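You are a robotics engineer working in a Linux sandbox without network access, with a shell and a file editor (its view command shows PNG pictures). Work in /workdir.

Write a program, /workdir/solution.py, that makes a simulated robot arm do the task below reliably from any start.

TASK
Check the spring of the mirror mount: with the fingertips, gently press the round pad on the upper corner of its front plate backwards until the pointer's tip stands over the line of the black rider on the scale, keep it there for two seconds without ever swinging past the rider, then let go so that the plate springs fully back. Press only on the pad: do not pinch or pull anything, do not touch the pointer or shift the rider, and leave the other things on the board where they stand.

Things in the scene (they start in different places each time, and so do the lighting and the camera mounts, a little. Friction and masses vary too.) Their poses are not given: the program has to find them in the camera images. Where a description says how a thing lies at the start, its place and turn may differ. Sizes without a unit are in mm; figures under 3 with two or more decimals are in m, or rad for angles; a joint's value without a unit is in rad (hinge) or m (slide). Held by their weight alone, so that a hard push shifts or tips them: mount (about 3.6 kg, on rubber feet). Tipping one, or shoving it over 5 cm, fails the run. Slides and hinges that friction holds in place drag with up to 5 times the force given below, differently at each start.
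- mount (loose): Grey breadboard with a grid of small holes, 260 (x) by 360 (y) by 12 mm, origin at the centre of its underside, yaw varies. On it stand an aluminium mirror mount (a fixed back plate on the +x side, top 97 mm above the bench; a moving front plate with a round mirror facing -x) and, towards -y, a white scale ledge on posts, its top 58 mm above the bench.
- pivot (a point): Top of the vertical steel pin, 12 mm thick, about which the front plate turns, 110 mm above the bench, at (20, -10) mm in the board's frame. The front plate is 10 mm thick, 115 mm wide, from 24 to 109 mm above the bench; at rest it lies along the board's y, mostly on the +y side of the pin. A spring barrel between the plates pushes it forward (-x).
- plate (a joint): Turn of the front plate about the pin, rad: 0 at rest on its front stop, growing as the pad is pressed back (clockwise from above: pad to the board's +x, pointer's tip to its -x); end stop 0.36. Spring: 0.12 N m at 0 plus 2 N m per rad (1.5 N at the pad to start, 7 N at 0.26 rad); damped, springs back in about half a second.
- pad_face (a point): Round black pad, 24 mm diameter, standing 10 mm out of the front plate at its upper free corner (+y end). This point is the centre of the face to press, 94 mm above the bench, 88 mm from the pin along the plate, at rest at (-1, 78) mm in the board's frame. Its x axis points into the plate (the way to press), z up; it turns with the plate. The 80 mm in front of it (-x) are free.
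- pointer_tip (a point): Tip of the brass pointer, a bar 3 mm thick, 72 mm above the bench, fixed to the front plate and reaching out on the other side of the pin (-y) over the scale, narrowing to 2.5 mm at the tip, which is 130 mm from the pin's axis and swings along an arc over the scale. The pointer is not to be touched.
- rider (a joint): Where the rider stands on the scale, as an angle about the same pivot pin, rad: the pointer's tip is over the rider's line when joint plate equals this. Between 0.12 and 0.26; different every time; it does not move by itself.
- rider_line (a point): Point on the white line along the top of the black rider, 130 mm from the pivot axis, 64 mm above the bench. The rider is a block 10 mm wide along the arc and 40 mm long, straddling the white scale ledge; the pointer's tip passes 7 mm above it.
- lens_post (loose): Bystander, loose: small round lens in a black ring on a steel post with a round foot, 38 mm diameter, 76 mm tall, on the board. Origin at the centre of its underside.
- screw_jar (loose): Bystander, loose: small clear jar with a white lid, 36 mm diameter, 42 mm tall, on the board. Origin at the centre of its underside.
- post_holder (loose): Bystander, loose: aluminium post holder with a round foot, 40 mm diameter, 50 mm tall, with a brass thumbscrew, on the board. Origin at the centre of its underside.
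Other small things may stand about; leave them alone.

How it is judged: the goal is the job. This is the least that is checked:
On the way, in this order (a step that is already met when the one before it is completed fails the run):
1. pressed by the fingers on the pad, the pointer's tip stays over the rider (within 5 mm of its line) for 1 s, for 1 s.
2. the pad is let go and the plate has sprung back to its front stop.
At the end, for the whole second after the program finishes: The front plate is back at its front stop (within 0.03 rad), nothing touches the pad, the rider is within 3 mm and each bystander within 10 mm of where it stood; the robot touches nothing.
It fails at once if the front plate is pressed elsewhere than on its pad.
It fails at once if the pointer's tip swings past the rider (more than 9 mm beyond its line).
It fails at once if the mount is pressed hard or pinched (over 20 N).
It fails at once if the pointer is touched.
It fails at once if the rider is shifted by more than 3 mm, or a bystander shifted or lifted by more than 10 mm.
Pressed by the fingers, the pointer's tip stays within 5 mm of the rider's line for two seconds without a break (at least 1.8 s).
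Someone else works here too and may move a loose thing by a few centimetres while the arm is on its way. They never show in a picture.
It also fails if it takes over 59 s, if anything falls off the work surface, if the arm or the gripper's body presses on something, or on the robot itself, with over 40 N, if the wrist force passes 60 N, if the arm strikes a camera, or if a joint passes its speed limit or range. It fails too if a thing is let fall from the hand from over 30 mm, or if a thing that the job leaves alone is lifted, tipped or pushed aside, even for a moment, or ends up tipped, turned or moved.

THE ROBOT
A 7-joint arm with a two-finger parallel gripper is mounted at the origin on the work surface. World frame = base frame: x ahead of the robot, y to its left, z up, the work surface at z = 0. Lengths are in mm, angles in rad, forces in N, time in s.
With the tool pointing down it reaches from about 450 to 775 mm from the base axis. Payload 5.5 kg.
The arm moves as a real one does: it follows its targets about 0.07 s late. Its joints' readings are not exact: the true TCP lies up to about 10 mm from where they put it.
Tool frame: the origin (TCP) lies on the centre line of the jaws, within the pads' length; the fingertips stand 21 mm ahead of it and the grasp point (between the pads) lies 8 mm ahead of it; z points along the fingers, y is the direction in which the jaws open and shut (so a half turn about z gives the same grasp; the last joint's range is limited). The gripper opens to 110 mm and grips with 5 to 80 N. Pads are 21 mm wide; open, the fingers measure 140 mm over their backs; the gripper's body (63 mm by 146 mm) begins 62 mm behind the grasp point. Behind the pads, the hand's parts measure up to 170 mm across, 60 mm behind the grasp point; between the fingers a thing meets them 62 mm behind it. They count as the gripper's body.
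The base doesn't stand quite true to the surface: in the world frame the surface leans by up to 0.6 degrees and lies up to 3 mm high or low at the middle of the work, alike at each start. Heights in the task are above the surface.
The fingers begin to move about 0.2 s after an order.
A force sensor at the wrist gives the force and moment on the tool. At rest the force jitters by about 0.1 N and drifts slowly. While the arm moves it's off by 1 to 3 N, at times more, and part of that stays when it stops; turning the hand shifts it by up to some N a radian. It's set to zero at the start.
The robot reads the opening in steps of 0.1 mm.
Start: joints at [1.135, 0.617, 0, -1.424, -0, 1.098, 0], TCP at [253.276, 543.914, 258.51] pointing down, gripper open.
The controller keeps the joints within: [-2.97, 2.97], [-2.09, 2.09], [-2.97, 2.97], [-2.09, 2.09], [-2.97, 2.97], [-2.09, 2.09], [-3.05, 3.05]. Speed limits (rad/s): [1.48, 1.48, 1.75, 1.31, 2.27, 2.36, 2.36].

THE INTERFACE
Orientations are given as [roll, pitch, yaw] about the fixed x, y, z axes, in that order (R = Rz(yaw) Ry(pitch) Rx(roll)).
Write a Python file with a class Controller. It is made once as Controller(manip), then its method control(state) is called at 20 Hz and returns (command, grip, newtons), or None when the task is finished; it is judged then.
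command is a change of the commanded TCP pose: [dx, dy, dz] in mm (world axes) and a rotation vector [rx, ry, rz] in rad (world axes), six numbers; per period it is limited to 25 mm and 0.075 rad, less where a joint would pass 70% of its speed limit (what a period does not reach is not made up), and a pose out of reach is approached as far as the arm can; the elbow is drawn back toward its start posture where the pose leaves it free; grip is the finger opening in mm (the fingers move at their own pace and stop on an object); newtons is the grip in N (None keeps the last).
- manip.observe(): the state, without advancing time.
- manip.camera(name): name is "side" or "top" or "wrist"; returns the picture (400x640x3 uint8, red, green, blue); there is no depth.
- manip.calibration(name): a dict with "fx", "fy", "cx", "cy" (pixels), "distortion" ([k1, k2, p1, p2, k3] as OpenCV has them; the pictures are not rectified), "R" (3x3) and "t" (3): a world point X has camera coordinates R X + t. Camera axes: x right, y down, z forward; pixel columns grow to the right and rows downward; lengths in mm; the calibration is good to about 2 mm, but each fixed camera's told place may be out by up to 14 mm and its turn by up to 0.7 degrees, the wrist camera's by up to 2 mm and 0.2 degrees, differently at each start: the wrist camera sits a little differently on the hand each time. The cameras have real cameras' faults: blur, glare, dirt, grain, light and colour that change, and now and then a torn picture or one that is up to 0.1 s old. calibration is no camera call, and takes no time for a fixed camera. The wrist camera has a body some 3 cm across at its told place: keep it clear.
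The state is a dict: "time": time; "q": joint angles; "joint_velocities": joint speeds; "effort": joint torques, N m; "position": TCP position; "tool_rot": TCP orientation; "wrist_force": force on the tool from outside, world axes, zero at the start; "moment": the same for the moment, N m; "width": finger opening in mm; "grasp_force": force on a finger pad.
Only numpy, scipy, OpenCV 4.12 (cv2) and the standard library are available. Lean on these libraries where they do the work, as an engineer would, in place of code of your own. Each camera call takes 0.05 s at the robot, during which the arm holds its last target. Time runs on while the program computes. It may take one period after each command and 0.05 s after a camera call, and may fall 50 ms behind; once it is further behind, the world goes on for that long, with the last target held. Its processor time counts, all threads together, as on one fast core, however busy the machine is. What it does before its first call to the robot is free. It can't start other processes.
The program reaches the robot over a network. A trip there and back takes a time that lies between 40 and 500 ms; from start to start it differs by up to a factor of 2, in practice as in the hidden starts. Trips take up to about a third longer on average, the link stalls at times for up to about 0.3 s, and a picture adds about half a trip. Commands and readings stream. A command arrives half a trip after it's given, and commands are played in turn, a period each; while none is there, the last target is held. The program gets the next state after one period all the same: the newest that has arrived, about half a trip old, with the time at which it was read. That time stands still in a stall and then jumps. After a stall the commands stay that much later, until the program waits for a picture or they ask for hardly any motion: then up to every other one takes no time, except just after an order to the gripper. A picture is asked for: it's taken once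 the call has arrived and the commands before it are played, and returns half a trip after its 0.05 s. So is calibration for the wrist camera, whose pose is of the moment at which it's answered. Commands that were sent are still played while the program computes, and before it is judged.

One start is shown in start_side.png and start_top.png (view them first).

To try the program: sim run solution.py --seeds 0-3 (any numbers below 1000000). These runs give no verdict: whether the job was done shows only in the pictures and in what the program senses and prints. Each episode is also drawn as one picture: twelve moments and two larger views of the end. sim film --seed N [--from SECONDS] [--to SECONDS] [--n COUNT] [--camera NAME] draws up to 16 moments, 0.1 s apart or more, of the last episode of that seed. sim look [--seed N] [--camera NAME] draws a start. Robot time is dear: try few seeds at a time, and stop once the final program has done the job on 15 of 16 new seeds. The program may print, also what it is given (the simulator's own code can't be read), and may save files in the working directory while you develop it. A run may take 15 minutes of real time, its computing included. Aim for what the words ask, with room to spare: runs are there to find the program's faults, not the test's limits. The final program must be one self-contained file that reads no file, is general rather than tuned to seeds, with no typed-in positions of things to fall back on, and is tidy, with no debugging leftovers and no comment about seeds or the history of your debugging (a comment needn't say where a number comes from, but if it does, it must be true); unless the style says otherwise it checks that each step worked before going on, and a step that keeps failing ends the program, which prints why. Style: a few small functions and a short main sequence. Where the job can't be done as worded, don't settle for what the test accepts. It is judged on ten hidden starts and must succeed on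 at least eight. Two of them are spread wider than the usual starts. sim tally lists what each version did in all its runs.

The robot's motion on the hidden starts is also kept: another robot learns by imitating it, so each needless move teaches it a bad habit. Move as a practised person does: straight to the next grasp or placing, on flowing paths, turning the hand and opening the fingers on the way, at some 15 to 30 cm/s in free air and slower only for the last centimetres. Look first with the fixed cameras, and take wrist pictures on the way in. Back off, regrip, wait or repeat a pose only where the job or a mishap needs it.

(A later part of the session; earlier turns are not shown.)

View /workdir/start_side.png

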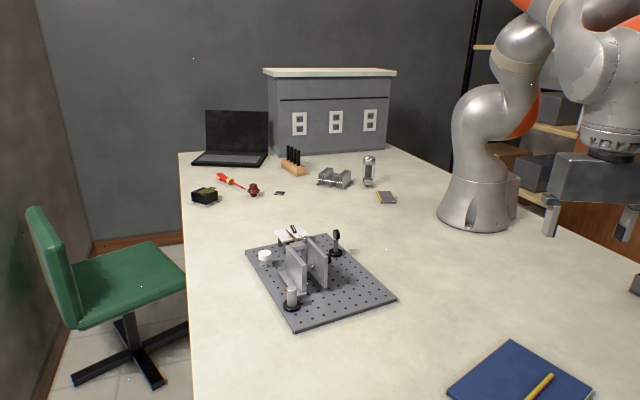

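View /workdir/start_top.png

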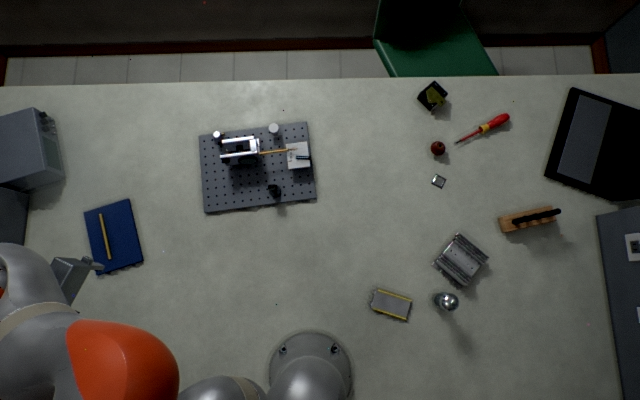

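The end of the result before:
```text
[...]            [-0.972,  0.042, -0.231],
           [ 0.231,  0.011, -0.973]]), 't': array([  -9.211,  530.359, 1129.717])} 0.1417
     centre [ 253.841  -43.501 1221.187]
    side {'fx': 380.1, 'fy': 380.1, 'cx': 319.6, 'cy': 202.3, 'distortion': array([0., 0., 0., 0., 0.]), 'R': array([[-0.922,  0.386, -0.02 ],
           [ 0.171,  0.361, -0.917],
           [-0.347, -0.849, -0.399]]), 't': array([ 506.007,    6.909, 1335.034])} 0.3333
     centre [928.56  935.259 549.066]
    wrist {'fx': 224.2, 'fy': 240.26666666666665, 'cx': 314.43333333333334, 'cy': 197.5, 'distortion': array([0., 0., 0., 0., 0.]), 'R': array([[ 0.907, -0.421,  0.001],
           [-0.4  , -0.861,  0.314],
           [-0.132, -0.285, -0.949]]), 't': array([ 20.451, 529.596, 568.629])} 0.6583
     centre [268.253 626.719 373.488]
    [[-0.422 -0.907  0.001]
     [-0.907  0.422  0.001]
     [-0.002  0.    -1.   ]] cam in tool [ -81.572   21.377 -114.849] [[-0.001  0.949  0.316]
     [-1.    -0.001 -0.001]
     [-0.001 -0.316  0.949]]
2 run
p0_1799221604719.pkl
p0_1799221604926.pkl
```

```bash
cd /workdir; cat > t1.py <<'E'
import numpy as np,cv2,pickle,glob
def proj(c,X):
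    X=np.asarray(X,float)
    return cv2.projectPoints(X.reshape(-1,3),cv2.Rodrigues(np.array(c['R']))[0],np.array(c['t'],float),np.array([[c['fx'],0,c['cx']],[0,c['fy'],c['cy']],[0,0,1]]),np.array(c['distortion'],float))[0].reshape(X.shape[:-1]+(2,))
o=[]
for f in sorted(glob.glob('d/p0*')):
    im,c=pickle.load(open(f,'rb'))['top']
    x,y=np.meshgrid(np.arange(850,250,-.75),np.arange(350,-350,-.75),indexing='ij')
    m=proj(c,np.dstack([x,y,0*x+12])).astype('f4')
    o.append(cv2.remap(im,m,None,cv2.INTER_CUBIC)[...,::-1])
cv2.imwrite('z.png',np.hstack(o))
E
python3 t1.py
```

View /workdir/z.png

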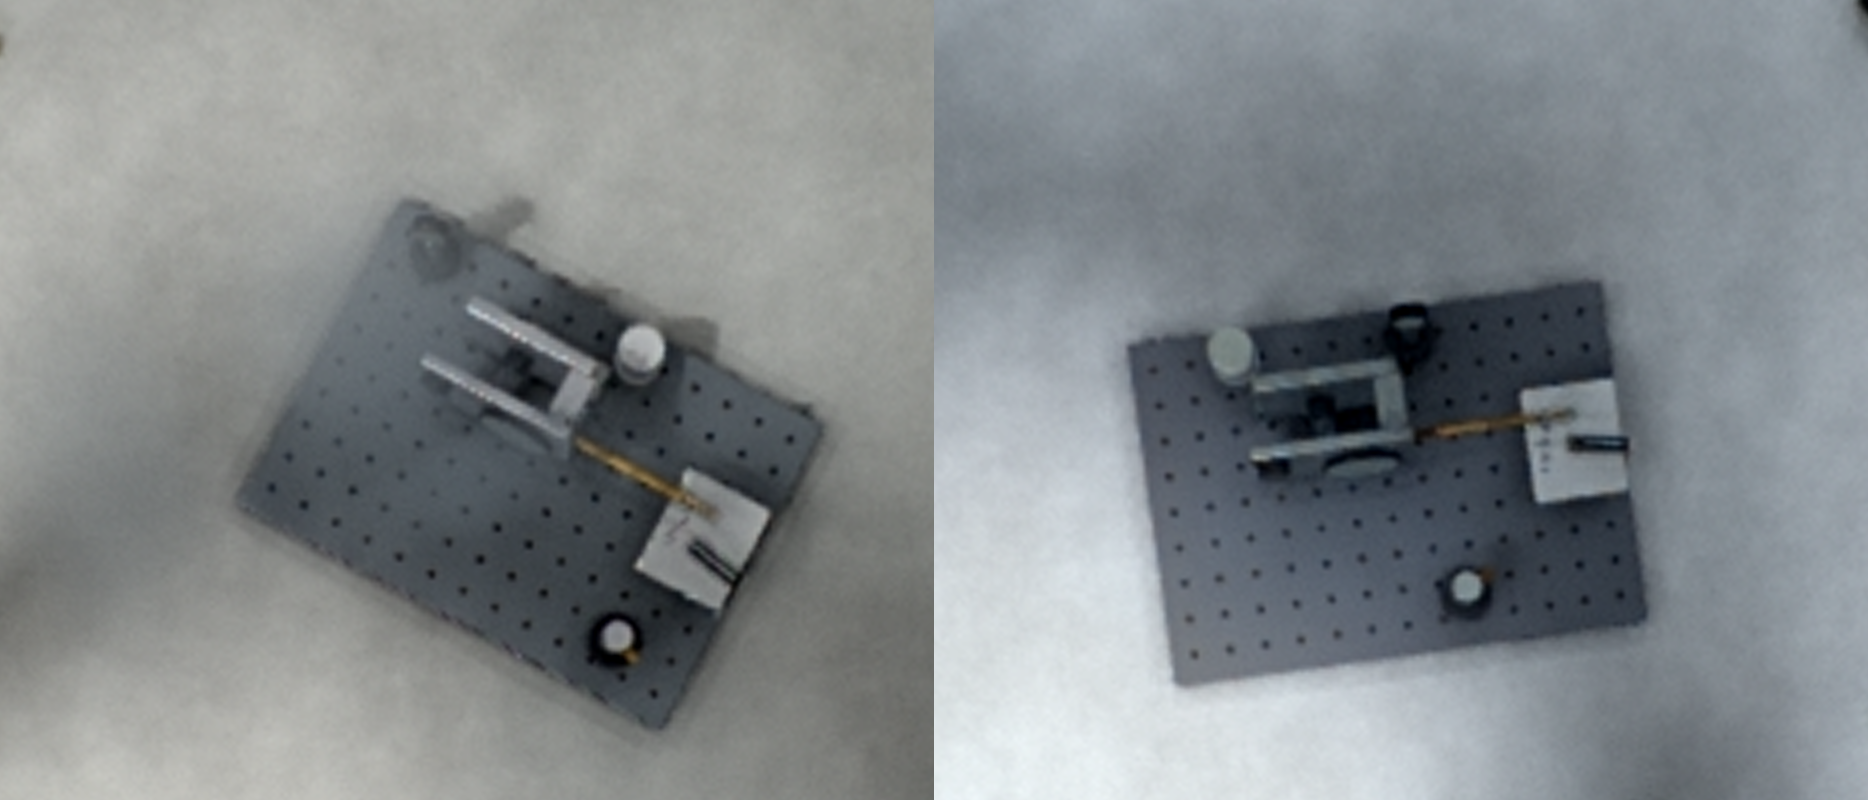

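```bash
cd /workdir; cat > v.py <<'E'
import numpy as np,cv2
from scipy.spatial.transform import Rotation as Ro
def pose(R,p):
    T=np.eye(4);T[:3,:3]=R;T[:3,3]=p;return T
def rot(axis,a): return Ro.from_euler(axis,a).as_matrix()
def project(cal,T,X):
    P=X@T[:3,:3].T+T[:3,3]
    z=np.maximum(P[...,2],1)
    x,y=P[...,0]/z,P[...,1]/z
    k1,k2,p1,p2,k3=cal['distortion']
    r=x*x+y*y; g=1+r*(k1+r*(k2+r*k3))
    return np.stack([cal['fx']*(x*g+2*p1*x*y+p2*(r+2*x*x))+cal['cx'],cal['fy']*(y*g+p1*(r+2*y*y)+2*p2*x*y)+cal['cy']],-1).astype('f4')
def plan(im,cal,T,xs,ys,z):
    X=np.stack(np.meshgrid(xs,ys,[z],indexing='ij'),-1)[:,:,0]
    return cv2.remap(im,project(cal,T,X),None,cv2.INTER_LINEAR,borderMode=cv2.BORDER_REPLICATE)
def outline(x0,x1,y0,y1,sign):
    P=[];N=[]
    for a,b,n in (((x0,y0),(x1,y0),(0,1)),((x0,y1),(x1,y1),(0,-1)),((x0,y0),(x0,y1),(1,0)),((x1,y0),(x1,y1),(-1,0))):
        p=np.linspace(a,b,int(np.hypot(*np.subtract(a,b))/10)+2)[1:-1]
        P.append(p);N.append(np.tile(n,(len(p),1))*sign)
    return np.vstack(P),np.vstack(N)
LAY=[(12,1,*outline(-130,130,-180,180,-1)),(58,2,*outline(-45,42,-166,-100,1))]
def search(im,cal,T,reach,yaws,step=4.):
    g=np.log(cv2.GaussianBlur(cv2.cvtColor(im,cv2.COLOR_RGB2GRAY),(0,0),.8).astype('f4')+8)
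    m=57;n=int(reach/step);ax=np.arange(-n-m,n+m+1)*step
    F=[]
    for z,w,P,N in LAY:
        a=cv2.GaussianBlur(plan(g,cal,T,ax,ax,z),(0,0),1.)
        gx,gy=cv2.Sobel(a,-1,0,1)/8,cv2.Sobel(a,-1,1,0)/8
        k=1/(np.hypot(gx,gy)+.03);F.append((gx*k,gy*k))
    best=(-9,)
    for yaw in yaws:
        R=rot('z',yaw)[:2,:2];S=np.zeros((2*n+1,)*2,'f4');W=0
        for (z,w,P,N),(gx,gy) in zip(LAY,F):
            ij=np.rint(P@R.T/step).astype(int)+m
            for nn in np.unique(N,axis=0):
                d=R@nn; f=(gx*d[0]+gy*d[1]).astype('f4')*w
                for i,j in ij[(N==nn).all(1)]: S+=f[i:i+2*n+1,j:j+2*n+1];W+=w
        i,j=np.unravel_index(S.argmax(),S.shape)
        best=max(best,(S[i,j]/W,(i-n)*step,(j-n)*step,yaw))
    return best[0],pose(rot('z',best[3]),[best[1],best[2],0])
E
cat > t2.py <<'E'
from v import *
import pickle,glob,time
D=[pickle.load(open(f,'rb'))['top'] for f in sorted(glob.glob('d/p0*'))]
c=D[0][1]
D+=[(cv2.imread(f)[...,::-1].copy(),c) for f in ['start_top.png']+[f'pics/look_{i}.png' for i in range(3,7)]]
o=[]
for im,c in D:
    T=pose(c['R'],c['t'])@pose(np.eye(3),[580,0,0]);t=time.time()
    s,B=search(im,c,T,320,np.radians(np.arange(-90,91,2)))
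    print(s,B[:2,3]+[580,0],np.degrees(np.arctan2(B[1,0],B[0,0])),time.time()-t)
    o.append(plan(im,c,T@B,np.arange(150,-150,-1.),np.arange(200,-200,-1.),58))
o.append(o[0]*0)
cv2.imwrite('z.png',np.vstack([np.hstack(o[:4]),np.hstack(o[4:])])[...,::-1])
E
python3 t2.py
```

View /workdir/z.png

```text
0.6731343 [500. -52.] -28.0 0.21384811401367188
0.7395522 [488.   8.] 8.0 0.19791555404663086
0.6838368 [664. 148.] 8.0 0.1813511848449707
0.8267083 [548.   8.] -18.0 0.19698667526245117
0.68440104 [644. -88.] 2.0 0.19297337532043457
0.7424808 [612. -60.] -29.999999999999996 0.18668913841247559
0.81903756 [544. 132.] -8.0 0.18694210052490234
```

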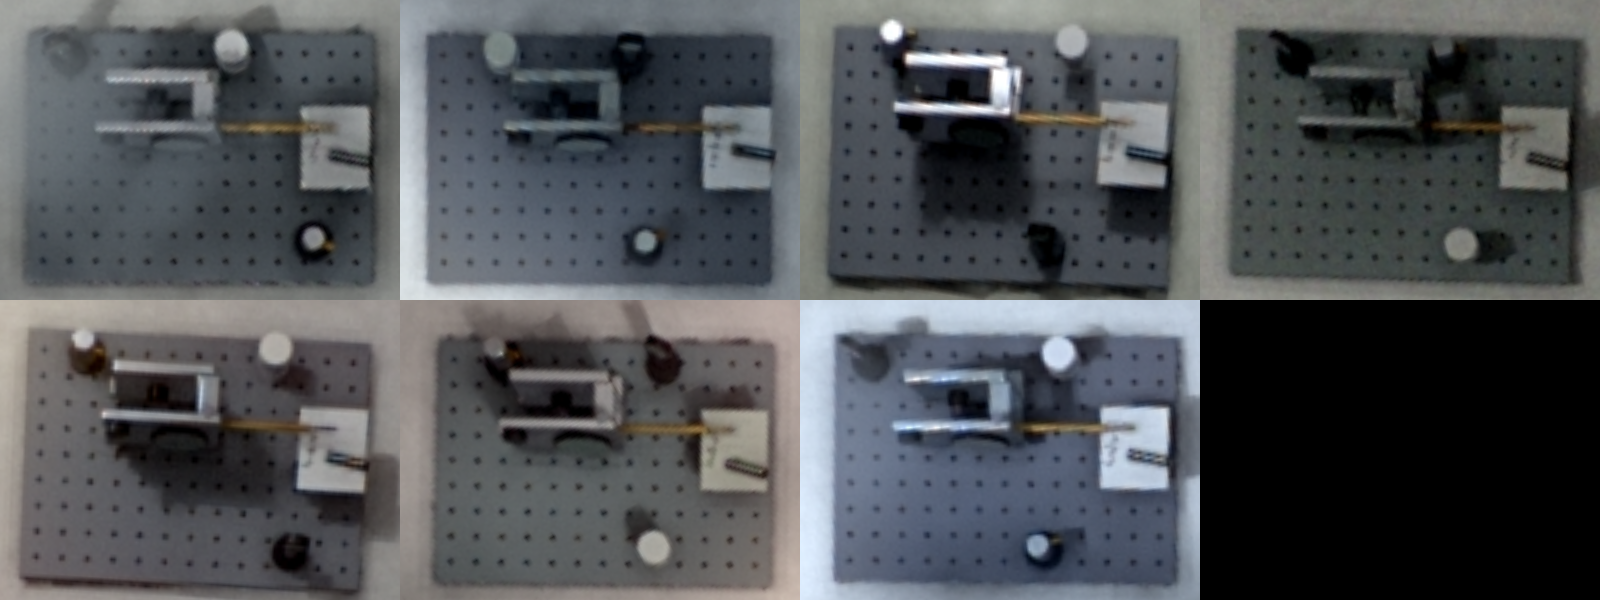

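```bash
cd /workdir; (cat v.py; cat <<'E'
import pickle,time
def tcp(st): return pose(rot('xyz',st['tool_rot']),st['position'])
class Controller:
    def __init__(s,m):
        s.m=m;s.g=s.run()
    def control(s,st):
        return next(s.g,None)
    def move(s,G,T):
        A=s.cmd;rv=Ro.from_matrix(G[:3,:3]@A[:3,:3].T).as_rotvec();d=G[:3,3]-A[:3,3]
        u=np.linspace(0,1,int(T*20)+1);u=u*u*(3-2*u)
        for k in np.diff(u): yield np.r_[d*k,rv*k],0,10
        s.cmd=G
        for _ in range(3): yield np.zeros(6),0,10
    def run(s):
        m=s.m;st=m.observe();s.cmd=tcp(st);D={}
        c=m.calibration('top');im=m.camera('top');D['top']=(im,c)
        w=m.calibration('wrist');CT=pose(w['R'],w['t'])@s.cmd
        O=pose(np.eye(3),[580,0,0])
        sc,B=search(im,c,pose(c['R'],c['t'])@O,320,np.radians(np.arange(-90,91,2)));B=O@B
        print(sc,B[:2,3]);D['B']=B;D['w']=[]
        for p,T,pit in (((-30,78,160),3.2,0.),((-45,78,122),.8,0.1)):
            R=rot('x',-.3)@rot('y',-pit)@np.diag([-1.,1,-1])
            G=B@pose(R,np.array(p)-21*R[:,2])
            yield from s.move(G,T)
            t0=m.observe()['time'];im=m.camera('wrist');st=m.observe()
            print(t0,st['time'],np.round(st['position']-G[:3,3],2),np.round(st['q'],2),st['wrist_force'].round(2),st['width'])
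            D['w'].append((im,w,CT@np.linalg.inv(tcp(st)),tcp(st)))
        pickle.dump(D,open('d/p1_%d.pkl'%(time.time()*1000),'wb'))
E
) > p1.py; sim run p1.py --seeds 0-3; python3 -c "
import pickle,glob,cv2,numpy as np
cv2.imwrite('z.png',np.vstack([np.hstack([w[0] for w in pickle.load(open(f,'rb'))['w']]) for f in sorted(glob.glob('d/p1*'))])[...,::-1])"
```

View /workdir/z.png

```text
seed 0: ran (6.72 s, 0.23 s of it while the program computed)
  peaks (forces smoothed over 0.04 s; joint_speed as a share of its limit): {'wrist_N': 1.92, 'joint_speed': 0.24}
  printed:
    0.6731343 [500. -52.]
    3.9083 4.1667 [ 0.01 -0.07  0.01] [ 0.44  0.69 -0.36 -1.63 -0.02  1.04  0.64] [ 0.91 -2.25 -0.2 ] 0.508
    5.1167 5.3583 [ 0.01 -0.07  0.01] [ 0.48  0.69 -0.33 -1.75 -0.12  0.85  0.77] [ 1.19 -2.42  0.47] 0.508
seed 1: ran (6.5 s, 0.21 s of it while the program computed)
  peaks (forces smoothed over 0.04 s; joint_speed as a share of its limit): {'wrist_N': 1.18, 'joint_speed': 0.25}
  printed:
    0.7395522 [488.   8.]
    3.8 4.0 [ 0.01 -0.01  0.  ] [ 0.66  0.52 -0.37 -1.92 -0.16  0.79  0.3 ] [-1.22  0.85  0.01] 0.508
    4.95 5.1583 [ 0.01 -0.06  0.01] [ 0.69  0.54 -0.37 -2.05 -0.24  0.56  0.42] [-1.05 -0.17  0.25] 0.508
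seed 2: ran (6.76 s, 0.19 s of it while the program computed)
  peaks (forces smoothed over 0.04 s; joint_speed as a share of its limit): {'wrist_N': 1.97, 'joint_speed': 0.22}
  printed:
    0.79316396 [560.   8.]
    3.8833 4.1083 [ 0.01 -0.04  0.  ] [ 0.48  0.8  -0.33 -1.41 -0.01  1.15  0.65] [-0.51  0.01  0.41] 0.508
    5.0333 5.4083 [ 0.02 -0.06  0.01] [ 0.52  0.79 -0.3  -1.54 -0.1   0.96  0.76] [-0.69 -0.06  0.48] 0.508
seed 3: ran (6.57 s, 0.22 s of it while the program computed)
  peaks (forces smoothed over 0.04 s; joint_speed as a share of its limit): {'wrist_N': 1.42, 'joint_speed': 0.25}
  printed:
    0.63374424 [620. -64.]
    3.7833 4.05 [ 0.01 -0.08  0.01] [ 0.38  0.72 -0.33 -1.55 -0.11  0.91  0.1 ] [-0.31 -0.34 -0.15] 0.508
    5.0 5.225 [-0.   -0.06  0.01] [ 0.39  0.71 -0.31 -1.71 -0.17  0.67  0.17] [ 0.11 -0.59 -0.49] 0.508
seed 0 drawn, picture: /workdir/pics/film_6_0.png
seed 1 drawn, picture: /workdir/pics/film_6_1.png
seed 2 drawn, picture: /workdir/pics/film_6_2.png
seed 3 drawn, picture: /workdir/pics/film_6_3.png
4 run
```

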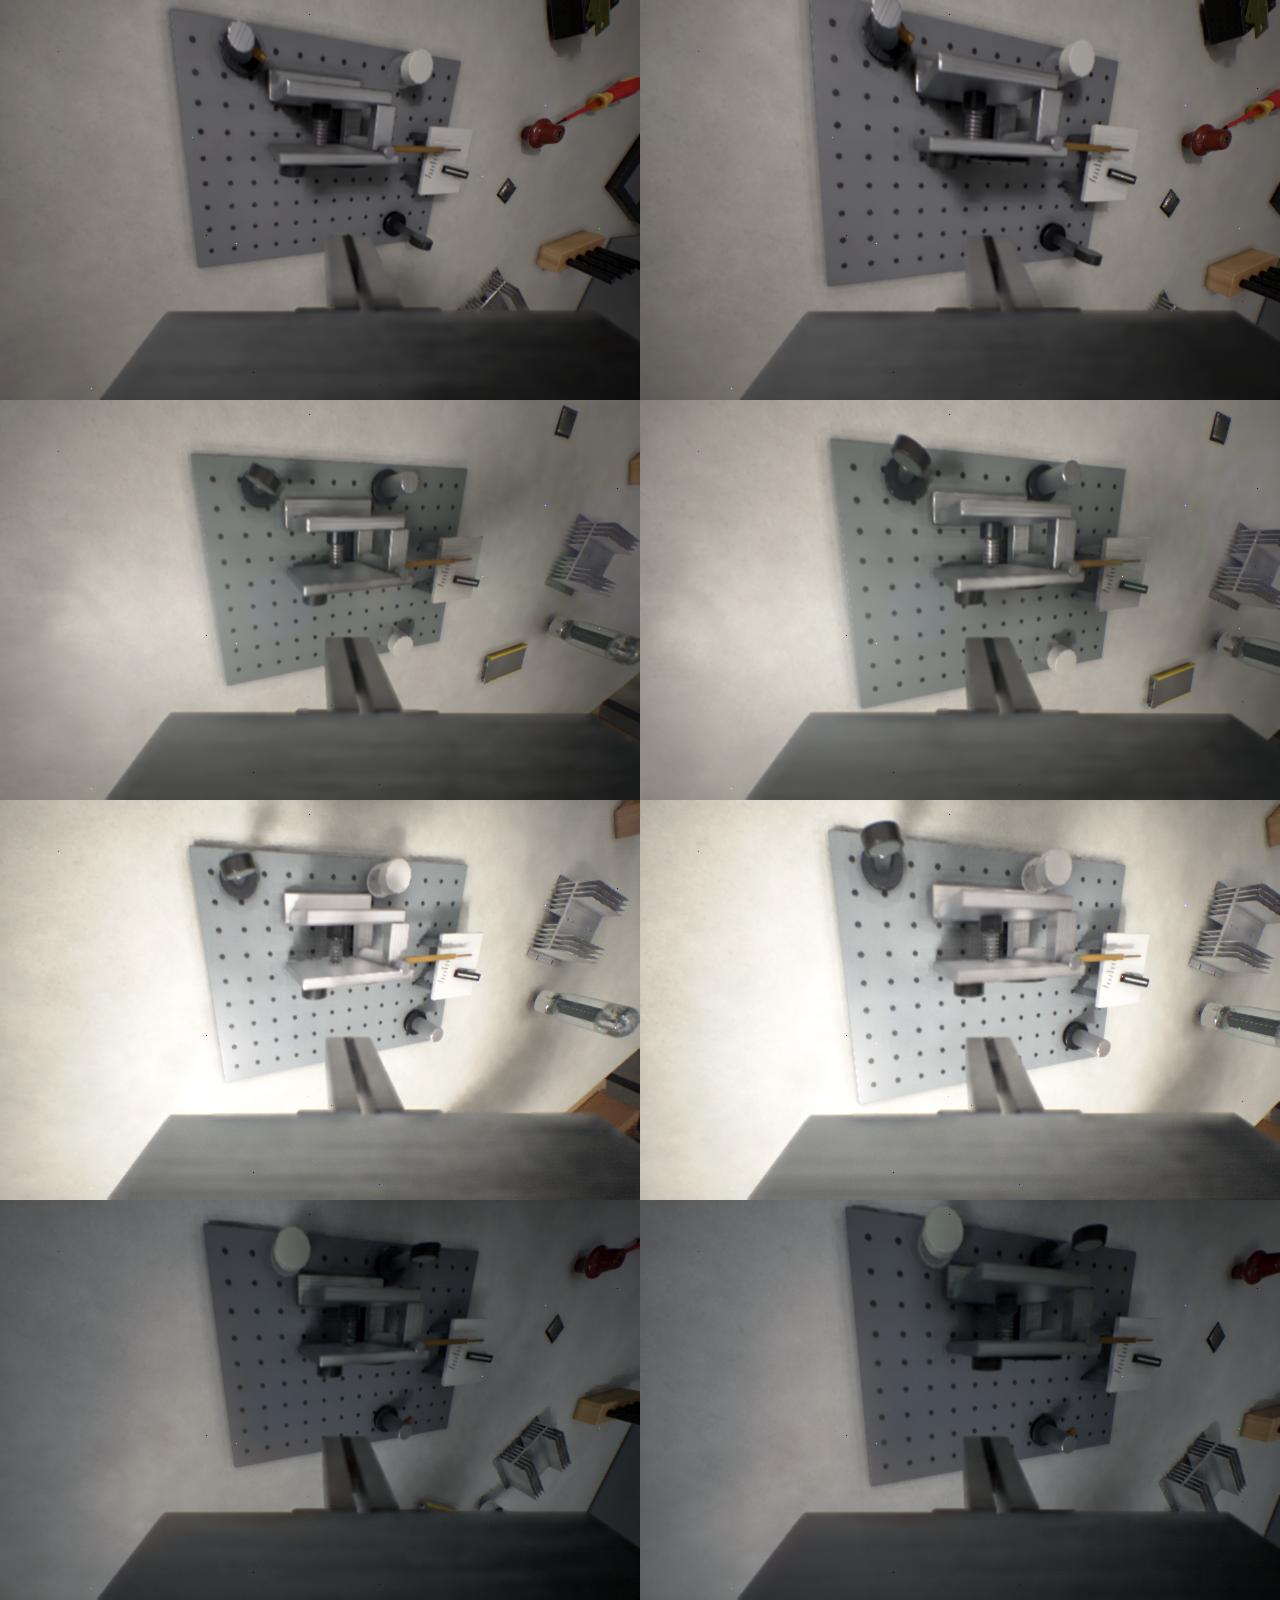

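```bash
cd /workdir; cat >> v.py <<'E'
PITCH=27.
GRID=np.array([(i*PITCH,j*PITCH,12.) for i in range(-4,5) for j in range(-6,7)])
def holes(im,cal,T):
    xs,ys=np.arange(-150,151.),np.arange(-200,201.)
    a=np.log(plan(cv2.cvtColor(im,cv2.COLOR_RGB2GRAY).astype('f4'),cal,T,xs,ys,12)+8)
    a=cv2.GaussianBlur(a,(0,0),1.3)
    ring=np.zeros((15,15),'u1');cv2.circle(ring,(7,7),7,1)
    d=cv2.erode(a,ring)-a
    s=cv2.GaussianBlur(a,(0,0),4)-cv2.GaussianBlur(a,(0,0),1.5)
    i,j=np.nonzero((s==cv2.dilate(s,np.ones((9,9))))&(d>.06))
    k=(i>0)&(j>0)&(i<300)&(j<400);i,j=i[k],j[k]
    di=.5*(s[i+1,j]-s[i-1,j])/(2*s[i,j]-s[i+1,j]-s[i-1,j]+1e-9)
    dj=.5*(s[i,j+1]-s[i,j-1])/(2*s[i,j]-s[i,j+1]-s[i,j-1]+1e-9)
    return np.c_[xs[i]+di,ys[j]+dj,np.full(len(i),12.)]
def fit(im,cal,T):
    K=np.array([[cal['fx'],0,cal['cx']],[0,cal['fy'],cal['cy']],[0,0,1]])
    for tol in (11,5,2):
        H=holes(im,cal,T);d=np.linalg.norm(H[:,None]-GRID,axis=2);k=d.min(1)<tol
        X=GRID[d.argmin(1)[k]];uv=project(cal,T,H[k]).astype(float)
        _,inl=cv2.findHomography(X[:,:2],uv,cv2.RANSAC,1.5);inl=inl.ravel()>0
        _,r,t=cv2.solvePnP(X[inl],uv[inl],K,cal['distortion'],cv2.Rodrigues(T[:3,:3])[0],T[:3,3].copy().reshape(3,1),True)
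        T=pose(cv2.Rodrigues(r)[0],t.ravel())
        e=np.linalg.norm(project(cal,T,X[inl])-uv[inl],axis=1)
        print('   ',len(H),k.sum(),inl.sum(),np.sqrt((e**2).mean()).round(2),end='')
    return T
E
sed -i 's/outline(-45,42,-166,-100,1)/outline(-40,43,-168,-101,1)/' v.py
cat > t3.py <<'E'
from v import *
import pickle,glob,time
np.set_printoptions(precision=2,suppress=True)
o=[];o2=[]
for f in sorted(glob.glob('d/p1*')):
    D=pickle.load(open(f,'rb'));B=D['B'];print(B[:2,3])
    for im,c,CW,tc in D['w']:
        t=time.time();s,dB=search(im,c,CW@B,60,np.radians(np.arange(-20,21,1.5)))
        T=fit(im,c,CW@B@dB);E=np.linalg.inv(CW@B)@T
        print('|',round(s,2),dB[:2,3],E[:3,3],Ro.from_matrix(E[:3,:3]).as_euler('xyz',degrees=True),round(time.time()-t,3))
        a=plan(im,c,T,np.arange(150,-150,-.5),np.arange(200,-200,-.5),12);cv2.rectangle(a,(40,40),(760,560),(255,0,0))
        b=plan(im,c,T,np.arange(60,-60,-.25),np.arange(-60,-180,-.25),58)
        o2.append(b)
    o.append(a)
cv2.imwrite('z.png',np.vstack([np.hstack(o[:2]),np.hstack(o[2:])])[...,::-1])
cv2.imwrite('z2.png',np.vstack([np.hstack(o2[:4]),np.hstack(o2[4:])])[...,::-1])
E
python3 t3.py
```

View /workdir/z.png

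View /workdir/z2.png

```text
[620. -64.]
    92 82 75 0.22    91 77 75 0.22    91 75 75 0.22| 0.59 [ 4. 28.] [ 2.8  21.65 -5.36] [ 0.33  0.45 -3.05] 0.069
    97 91 78 0.27    100 84 79 0.31    100 80 79 0.31| 0.57 [ 4. 28.] [ 3.09 21.29 -5.44] [ 0.29  0.45 -3.04] 0.048
[560.   8.]
    85 81 78 0.27    84 78 77 0.25    85 77 77 0.25| 0.47 [-16.   8.] [-18.09  -0.23  -5.28] [-0.01  0.41  0.95] 0.05
    82 79 75 0.2    83 76 75 0.19    83 75 75 0.19| 0.42 [-16.   8.] [-17.64  -0.5   -5.49] [-0.04  0.4   0.91] 0.055
[500. -52.]
    88 82 78 0.3    85 78 78 0.28    86 78 78 0.28| 0.55 [-8.  4.] [-12.61   1.02  -4.71] [0.22 0.45 0.72] 0.052
    83 76 75 0.26    80 73 73 0.23    80 73 73 0.23| 0.52 [-8.  4.] [-12.17   0.62  -4.82] [0.19 0.53 0.7 ] 0.066
[488.   8.]
    87 83 76 0.28    86 76 76 0.27    86 75 75 0.23| 0.63 [ 8. -8.] [  5.1  -13.99  -5.04] [0.23 0.4  0.41] 0.047
    88 83 78 0.27    90 81 80 0.27    90 80 80 0.27| 0.54 [ 8. -8.] [  5.36 -14.42  -5.03] [0.14 0.38 0.39] 0.052
```

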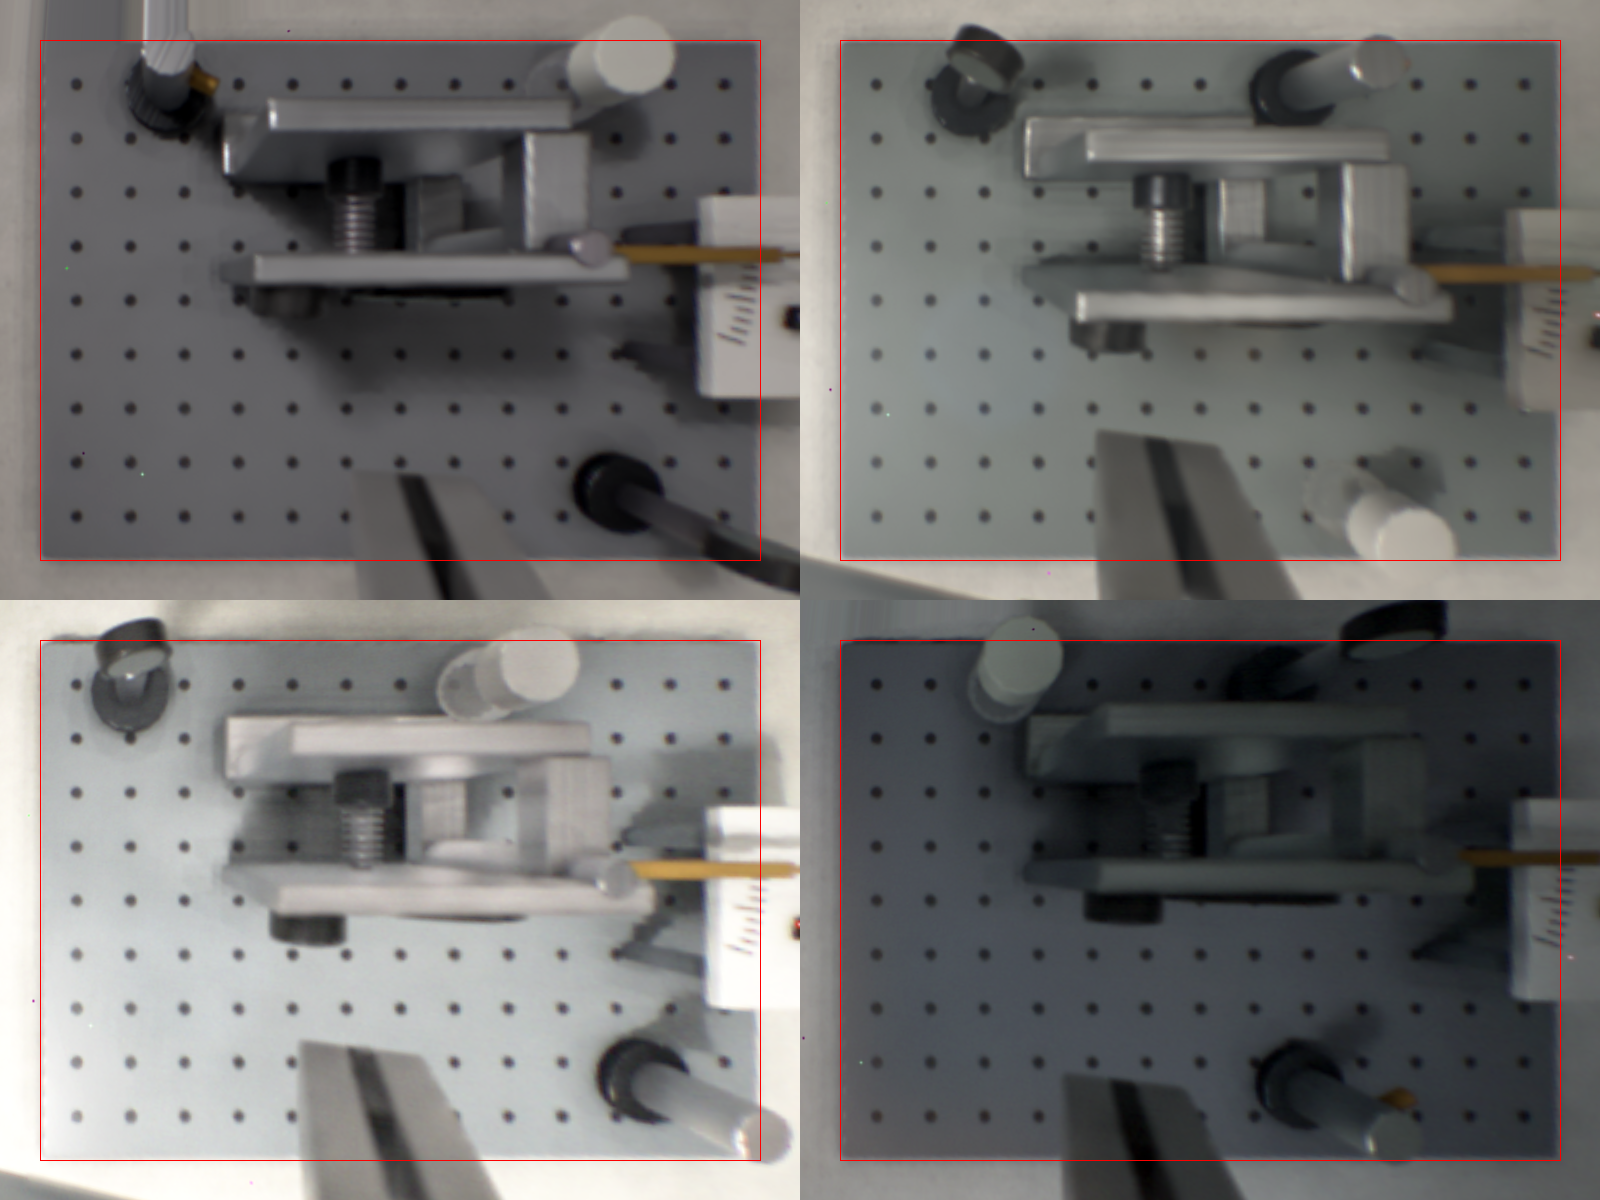

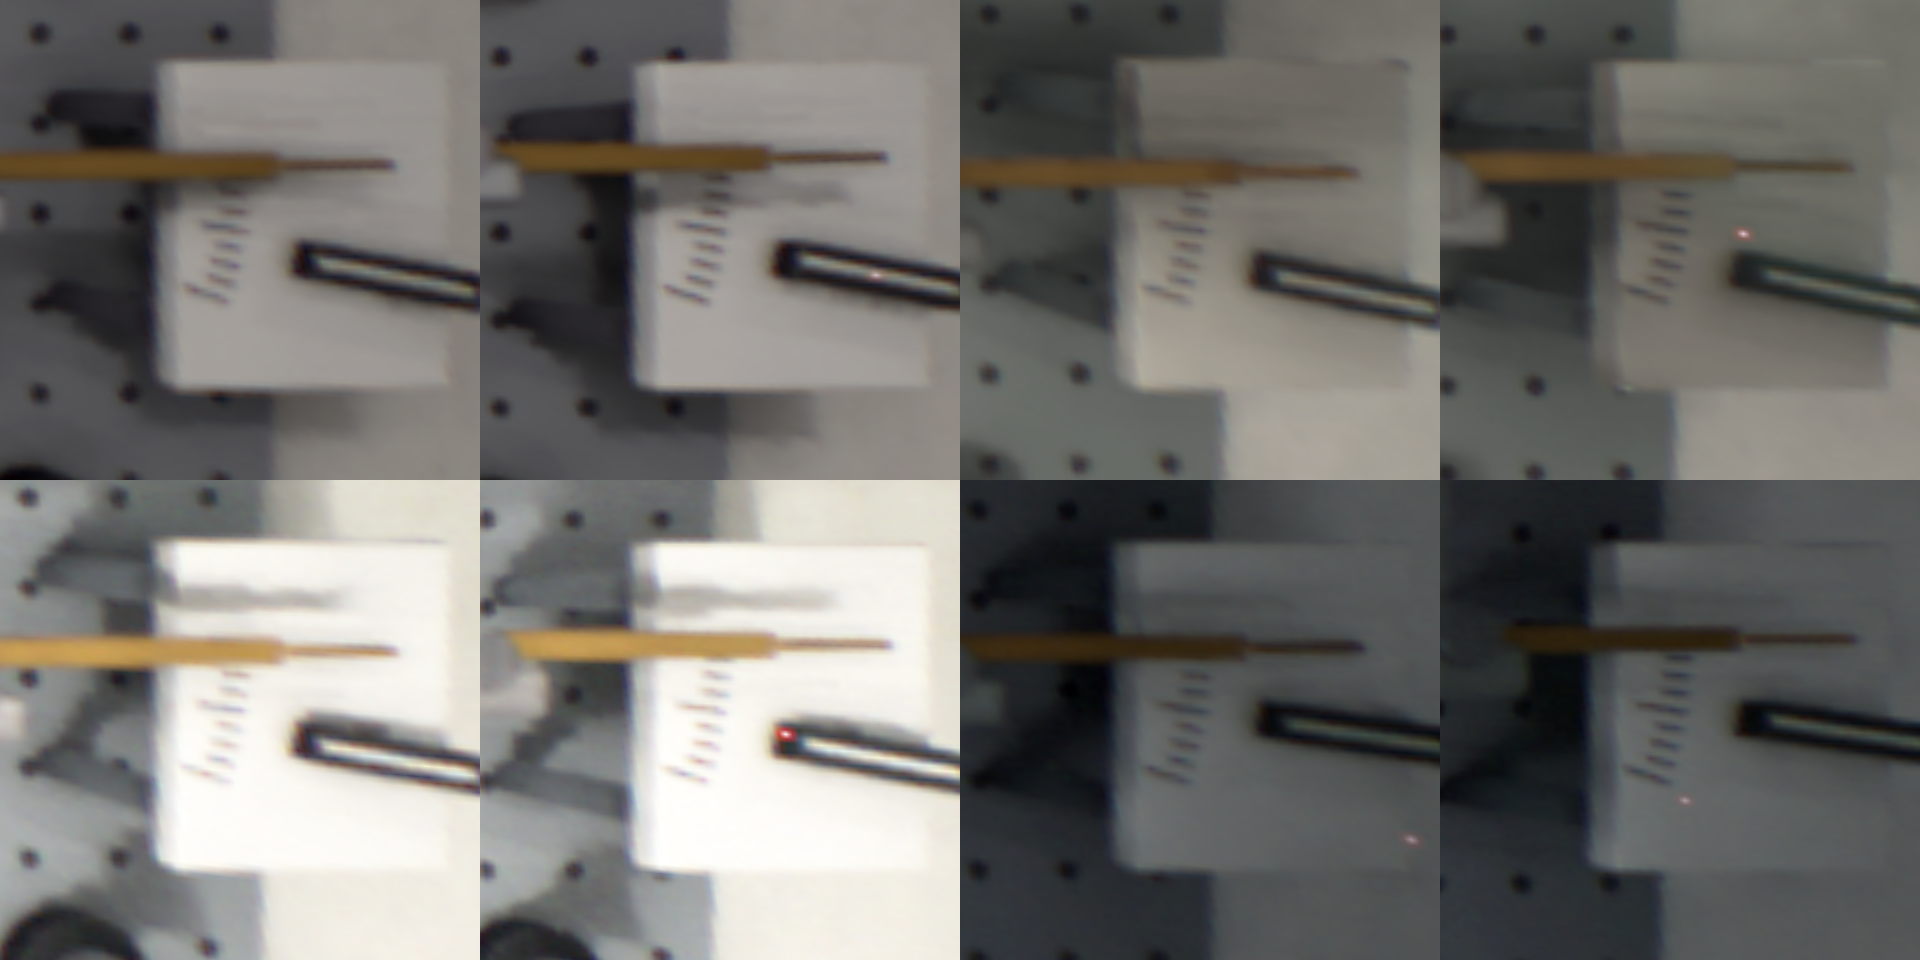

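```bash
cd /workdir; cat > solution.py <<'E'
"""Press the mirror mount's pad until its pointer stands over the rider, hold it, let go.

The top camera finds the board roughly. The wrist camera then fixes it relative to the hand
by its grid of holes, and reads the angles of rider and pointer. The shut fingers press the
pad along its arc. Lengths are in mm; poses are 4x4 matrices.
"""
import cv2
import numpy as np
from scipy.spatial.transform import Rotation

PERIOD = 0.05

# The mount, in the board's frame.
PIVOT = np.array([20.0, -10.0, 0.0])
PAD = np.array([-1.0, 78.0, 93.0])                  # aim point, just below the pad's centre
POINTER_LENGTH, POINTER_Z, RIDER_Z = 130.0, 72.5, 64.0
BOARD_Z, HOLE_PITCH = 12.0, 27.0
HOLES = np.array([(i * HOLE_PITCH, j * HOLE_PITCH, BOARD_Z)
                  for i in range(-4, 5) for j in range(-6, 7)])
# Rectangles to search for: height, x range, y range, weight (negative if dark inside).
OUTLINES = [(BOARD_Z, (-130, 130), (-180, 180), -1.0),       # board
            (58.0, (-38, 44), (-171, -102), 2.0)]            # scale ledge

# The robot.
WORK_CENTRE, WORK_REACH = np.array([580.0, 0.0, 0.0]), 360   # where to search for the board
FINGERTIP = np.array([-10.5, 0.0, 21.0])            # leading edge of the tips, tool frame
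WRIST = np.array([0.0, 0.0, -263.0])                # centre of the arm's wrist, tool frame
SHOULDER, MIN_WRIST_REACH = np.array([0.0, 0.0, 360.0]), 432.0

# The job.
HOVER = np.array([-40.0, 0.0, 60.0])                # fingertips' offsets from the pad
STAND_OFF = np.array([-16.0, 0.0, 0.0])
CLEAR = np.array([-30.0, 0.0, 0.0])
SIDE_TILT = 0.27                                    # brings the scale into the wrist picture
STOP_SHORT = 5.0 / POINTER_LENGTH                   # first stroke ends this far before the rider
ON_LINE = 1.5 / POINTER_LENGTH
HOLD_TIME = 2.0
FORCE_LIMIT = 14.0
GRIP_WIDTH, GRIP_FORCE = 0.0, 10.0
TRIES = 4


class Failure(Exception):
    """A step did not work; the message says why."""


# ---------------------------------------------------------------- geometry

def rot(axes, angles):
    return Rotation.from_euler(axes, angles).as_matrix()


def pose(rotation=np.eye(3), position=(0, 0, 0)):
    matrix = np.eye(4)
    matrix[:3, :3], matrix[:3, 3] = rotation, position
    return matrix


def apply(matrix, points):
    return points @ matrix[:3, :3].T + matrix[:3, 3]


def plate_turn(angle):
    """Motion of the front plate in the board's frame."""
    return pose(rot("z", -angle), PIVOT) @ pose(position=-PIVOT)


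def hand_pose(board, offset, pitch):
    """TCP pose with the fingertips at an offset from the resting pad, leaning towards it."""
    rotation = rot("yx", [-pitch, -SIDE_TILT]) @ np.diag([-1.0, 1.0, -1.0])
    return board @ pose(rotation, PAD + offset - rotation @ FINGERTIP)


def best_pitch(board, offset):
    """Lean the fingers towards the pad, less where that would fold the elbow too far."""
    for pitch in np.linspace(0.2, -0.16, 19):
        wrist = apply(hand_pose(board, offset, pitch), WRIST)
        if np.linalg.norm(wrist - SHOULDER) > MIN_WRIST_REACH:
            break
    return pitch


# ---------------------------------------------------------------- vision
# A view is the pose of a frame (as a rule the board's) in the camera's frame.

class Picture:
    def __init__(self, rgb, calibration):
        self.rgb = rgb.astype(np.float32)
        self.log_grey = np.log(cv2.cvtColor(self.rgb, cv2.COLOR_RGB2GRAY) + 8)
        self.distortion = np.asarray(calibration["distortion"], float)
        self.matrix = np.array([[calibration["fx"], 0, calibration["cx"]],
                                [0, calibration["fy"], calibration["cy"]], [0, 0, 1.0]])

    def pixels(self, view, points):
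        pixels, _ = cv2.projectPoints(apply(view, points).reshape(-1, 3), np.zeros(3),
                                      np.zeros(3), self.matrix, self.distortion)
        return pixels.reshape(points.shape[:-1] + (2,)).astype(np.float32)

    def plan(self, view, half_x, half_y, z, step):
        """The plane at height z seen from above: rows along x, columns along y."""
        to_plane = np.array([[0, step, -half_x], [step, 0, -half_y], [0, 0, z], [0, 0, 1.0]])
        size = (round(2 * half_y / step) + 1, round(2 * half_x / step) + 1)
        maps = cv2.initUndistortRectifyMap(self.matrix, self.distortion,
                                           np.linalg.inv(view[:3] @ to_plane), np.eye(3),
                                           size, cv2.CV_32FC1)
        return cv2.remap(self.log_grey, *maps, cv2.INTER_LINEAR, borderMode=cv2.BORDER_REPLICATE)

    def across_scale(self, image, view, angles, radii, z):
        """Profile of an image over plate angles: the median along each ray from the pivot."""
        a, r = np.meshgrid(angles, radii)
        points = PIVOT + np.dstack([-r * np.sin(a), -r * np.cos(a), np.full(a.shape, z)])
        return np.median(cv2.remap(image, self.pixels(view, points), None, cv2.INTER_LINEAR), 0)


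def rectangle_sides(x_range, y_range):
    """Points along each side of a rectangle, with the side's inward normal."""
    (x0, x1), (y0, y1) = x_range, y_range
    corners = np.array([(x0, y0), (x1, y0), (x1, y1), (x0, y1)], float)
    for a, b in zip(corners, np.roll(corners, -1, axis=0)):
        length = np.linalg.norm(b - a)
        normal = np.array([a[1] - b[1], b[0] - a[0]]) / length
        yield np.linspace(a, b, int(length / 10) + 2)[1:-1], normal


def search_outline(picture, view, reach, yaws, step=4.0):
    """Shift and yaw of the board within the viewed frame, and the match's score (at most 1)."""
    shifts, margin = int(reach / step), int(228 / step)
    span, half = 2 * shifts + 1, (shifts + margin) * step
    sides = []
    for z, x_range, y_range, weight in OUTLINES:
        plan = cv2.GaussianBlur(picture.plan(view, half, half, z, step), (0, 0), 1.0)
        gradient = np.dstack(np.gradient(plan))
        gradient /= np.linalg.norm(gradient, axis=2, keepdims=True) + 0.03
        sides += [(gradient, points, normal * weight)
                  for points, normal in rectangle_sides(x_range, y_range)]
    total = sum(len(points) * np.linalg.norm(normal) for _, points, normal in sides)
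    matches = []
    for yaw in yaws:
        turn, score = rot("z", yaw)[:2, :2], np.zeros((span, span), np.float32)
        for gradient, points, normal in sides:
            edge = cv2.transform(gradient, (turn @ normal)[None])
            for i, j in np.rint(points @ turn.T / step).astype(int) + margin:
                score += edge[i:i + span, j:j + span]
        _, top, _, (j, i) = cv2.minMaxLoc(score)
        matches.append((top / total, (i - shifts) * step, (j - shifts) * step, yaw))
    score, x, y, yaw = max(matches)
    return pose(rot("z", yaw), (x, y, 0)), score


def find_holes(picture, view):
    """Small dark spots on the board's top, in the board's frame."""
    plan = cv2.GaussianBlur(picture.plan(view, 140, 190, BOARD_Z, 1.0), (0, 0), 1.3)
    ring = cv2.circle(np.zeros((15, 15), np.uint8), (7, 7), 7, 1)
    spot = cv2.GaussianBlur(plan, (0, 0), 4) - cv2.GaussianBlur(plan, (0, 0), 1.5)
    found = (spot == cv2.dilate(spot, np.ones((9, 9)))) & (cv2.erode(plan, ring) - plan > 0.06)
    i, j = np.nonzero(found)
    return np.column_stack([i - 140.0, j - 190.0, np.full(len(i), BOARD_Z)])


def fit_holes(picture, view):
    """Refine a view of the board on its grid of holes."""
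    phase = np.exp(2j * np.pi * find_holes(picture, view)[:, :2] / HOLE_PITCH).sum(axis=0)
    view = view @ pose(position=[*np.angle(phase) * HOLE_PITCH / (2 * np.pi), 0])
    for gate in (9.0, 6.0):
        spots = find_holes(picture, view)
        distance = np.linalg.norm(spots[:, None] - HOLES, axis=2)
        near = distance.min(axis=1) < gate
        if near.sum() < 25:
            raise Failure("too few of the board's holes are in sight")
        holes, pixels = HOLES[distance.argmin(axis=1)[near]], picture.pixels(view, spots[near])
        good = cv2.findHomography(holes[:, :2], pixels, cv2.RANSAC, 2.0)[1].ravel() > 0
        if good.sum() < 20:
            raise Failure("the board's holes do not form a grid")
        _, turn, shift = cv2.solvePnP(holes[good], pixels[good], picture.matrix,
                                      picture.distortion, cv2.Rodrigues(view[:3, :3])[0],
                                      view[:3, 3:].copy(), useExtrinsicGuess=True)
        view = pose(cv2.Rodrigues(turn)[0], shift.ravel())
    if good.mean() < 0.8:
        raise Failure("the picture of the board is torn")
    return view


def locate_board(picture, view):
    """View of a board that may stand some centimetres from where it is expected."""
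    shift, _ = search_outline(picture, view, 84, np.radians(np.arange(-21, 22, 1.5)))
    for _ in range(2):
        view = fit_holes(picture, view @ shift)
        shift, _ = search_outline(picture, view, 32, [0.0])      # the grid can slip by a hole
        if np.linalg.norm(shift[:2, 3]) < HOLE_PITCH / 3:
            return view
    raise Failure("the board's outline and its holes disagree")


def read_rider(picture, view):
    """Angle of the rider: a white line between two black bands on the white ledge."""
    angles, radii = np.arange(0.09, 0.29, 0.001), np.arange(132.0, 160.0)
    smooth = cv2.GaussianBlur(picture.log_grey, (0, 0), 0.6)
    ledge_a, band_a, line, band_b, ledge_b = (
        picture.across_scale(smooth, view, angles + offset / radii.mean(), radii, RIDER_Z)
        for offset in (-8.0, -3.2, 0.0, 3.2, 8.0))
    score = line + (ledge_a + ledge_b) / 2 - band_a - band_b
    if score.max() < 0.4:
        raise Failure("the rider cannot be made out")
    return angles[score.argmax()]


def read_pointer(picture, view):
    """Angle of the pointer: a brass-coloured ray from the pivot."""
    angles, radii = np.arange(-0.06, 0.36, 0.001), np.arange(70.0, 108.0)
    rgb = cv2.GaussianBlur(picture.rgb, (0, 0), 1.0)
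    brass = (rgb[..., 0] - rgb[..., 2]) / (rgb.sum(axis=2) + 30)
    flank_a, half_a, half_b, flank_b = (
        picture.across_scale(brass, view, angles + offset / radii.mean(), radii, POINTER_Z)
        for offset in (-7.0, -1.8, 1.8, 7.0))
    score = (half_a + half_b - flank_a - flank_b) / 2
    if score.max() < 0.03:
        raise Failure("the pointer cannot be made out")
    return angles[score.argmax()]


def survey(picture, view):
    """View of the untouched mount and the rider's angle."""
    view = locate_board(picture, view)
    if abs(read_pointer(picture, view)) > 0.025:
        raise Failure("the pointer is not at its rest")
    return view, read_rider(picture, view)


def gauge(picture, view):
    """View of the mount, which has stayed in place, and the pointer's angle."""
    view = fit_holes(picture, view)
    return view, read_pointer(picture, view)


def persist(attempt):
    """Repeat a measurement that may be spoilt by a bad picture."""
    for _ in range(TRIES - 1):
        try:
            return attempt()
        except Failure:
            pass
    return attempt()


# ---------------------------------------------------------------- motion

def progress(length, speed, ramp):
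    """Share of a path covered after each period: a cruise between two smooth ramps."""
    cruise = np.ones(max(round(ramp / PERIOD), int(np.ceil(length / speed / PERIOD))))
    pace = np.convolve(cruise, np.hanning(round(ramp / PERIOD) + 2)[1:-1])
    return np.cumsum(pace) / pace.sum()


def curve(start, goal, speed, ramp, via=None):
    """Poses along a straight line, or along a Bezier curve drawn towards a point."""
    a, b = start[:3, 3], goal[:3, 3]
    u = np.linspace(0, 1, 50)[:, None]
    points = (1 - u) ** 2 * a + 2 * u * (1 - u) * ((a + b) / 2 if via is None else via) + u ** 2 * b
    run = np.r_[0, np.cumsum(np.linalg.norm(np.diff(points, axis=0), axis=1))]
    turn = Rotation.from_matrix(goal[:3, :3] @ start[:3, :3].T).as_rotvec()
    return [pose(Rotation.from_rotvec(s * turn).as_matrix() @ start[:3, :3],
                 [np.interp(s * run[-1], run, axis) for axis in points.T])
            for s in progress(max(run[-1], 250 * np.linalg.norm(turn)), speed, ramp)]


def stroke(board, pitch, start, goal, speed, ramp):
    """Poses between two depths: the pad's travel, or when negative the gap in front of it."""
    lever = PAD[1] - PIVOT[1]
    return [hand_pose(board @ plate_turn(max(depth, 0) / lever), [min(depth, 0), 0, 0], pitch)
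            for depth in start + (goal - start) * progress(abs(goal - start), speed, ramp)]


class Controller:
    def __init__(self, manip):
        self.manip = manip
        self.steps = self.run()

    def control(self, state):
        self.state = state
        command = next(self.steps, None)
        return None if command is None else (command, GRIP_WIDTH, GRIP_FORCE)
E
echo
```

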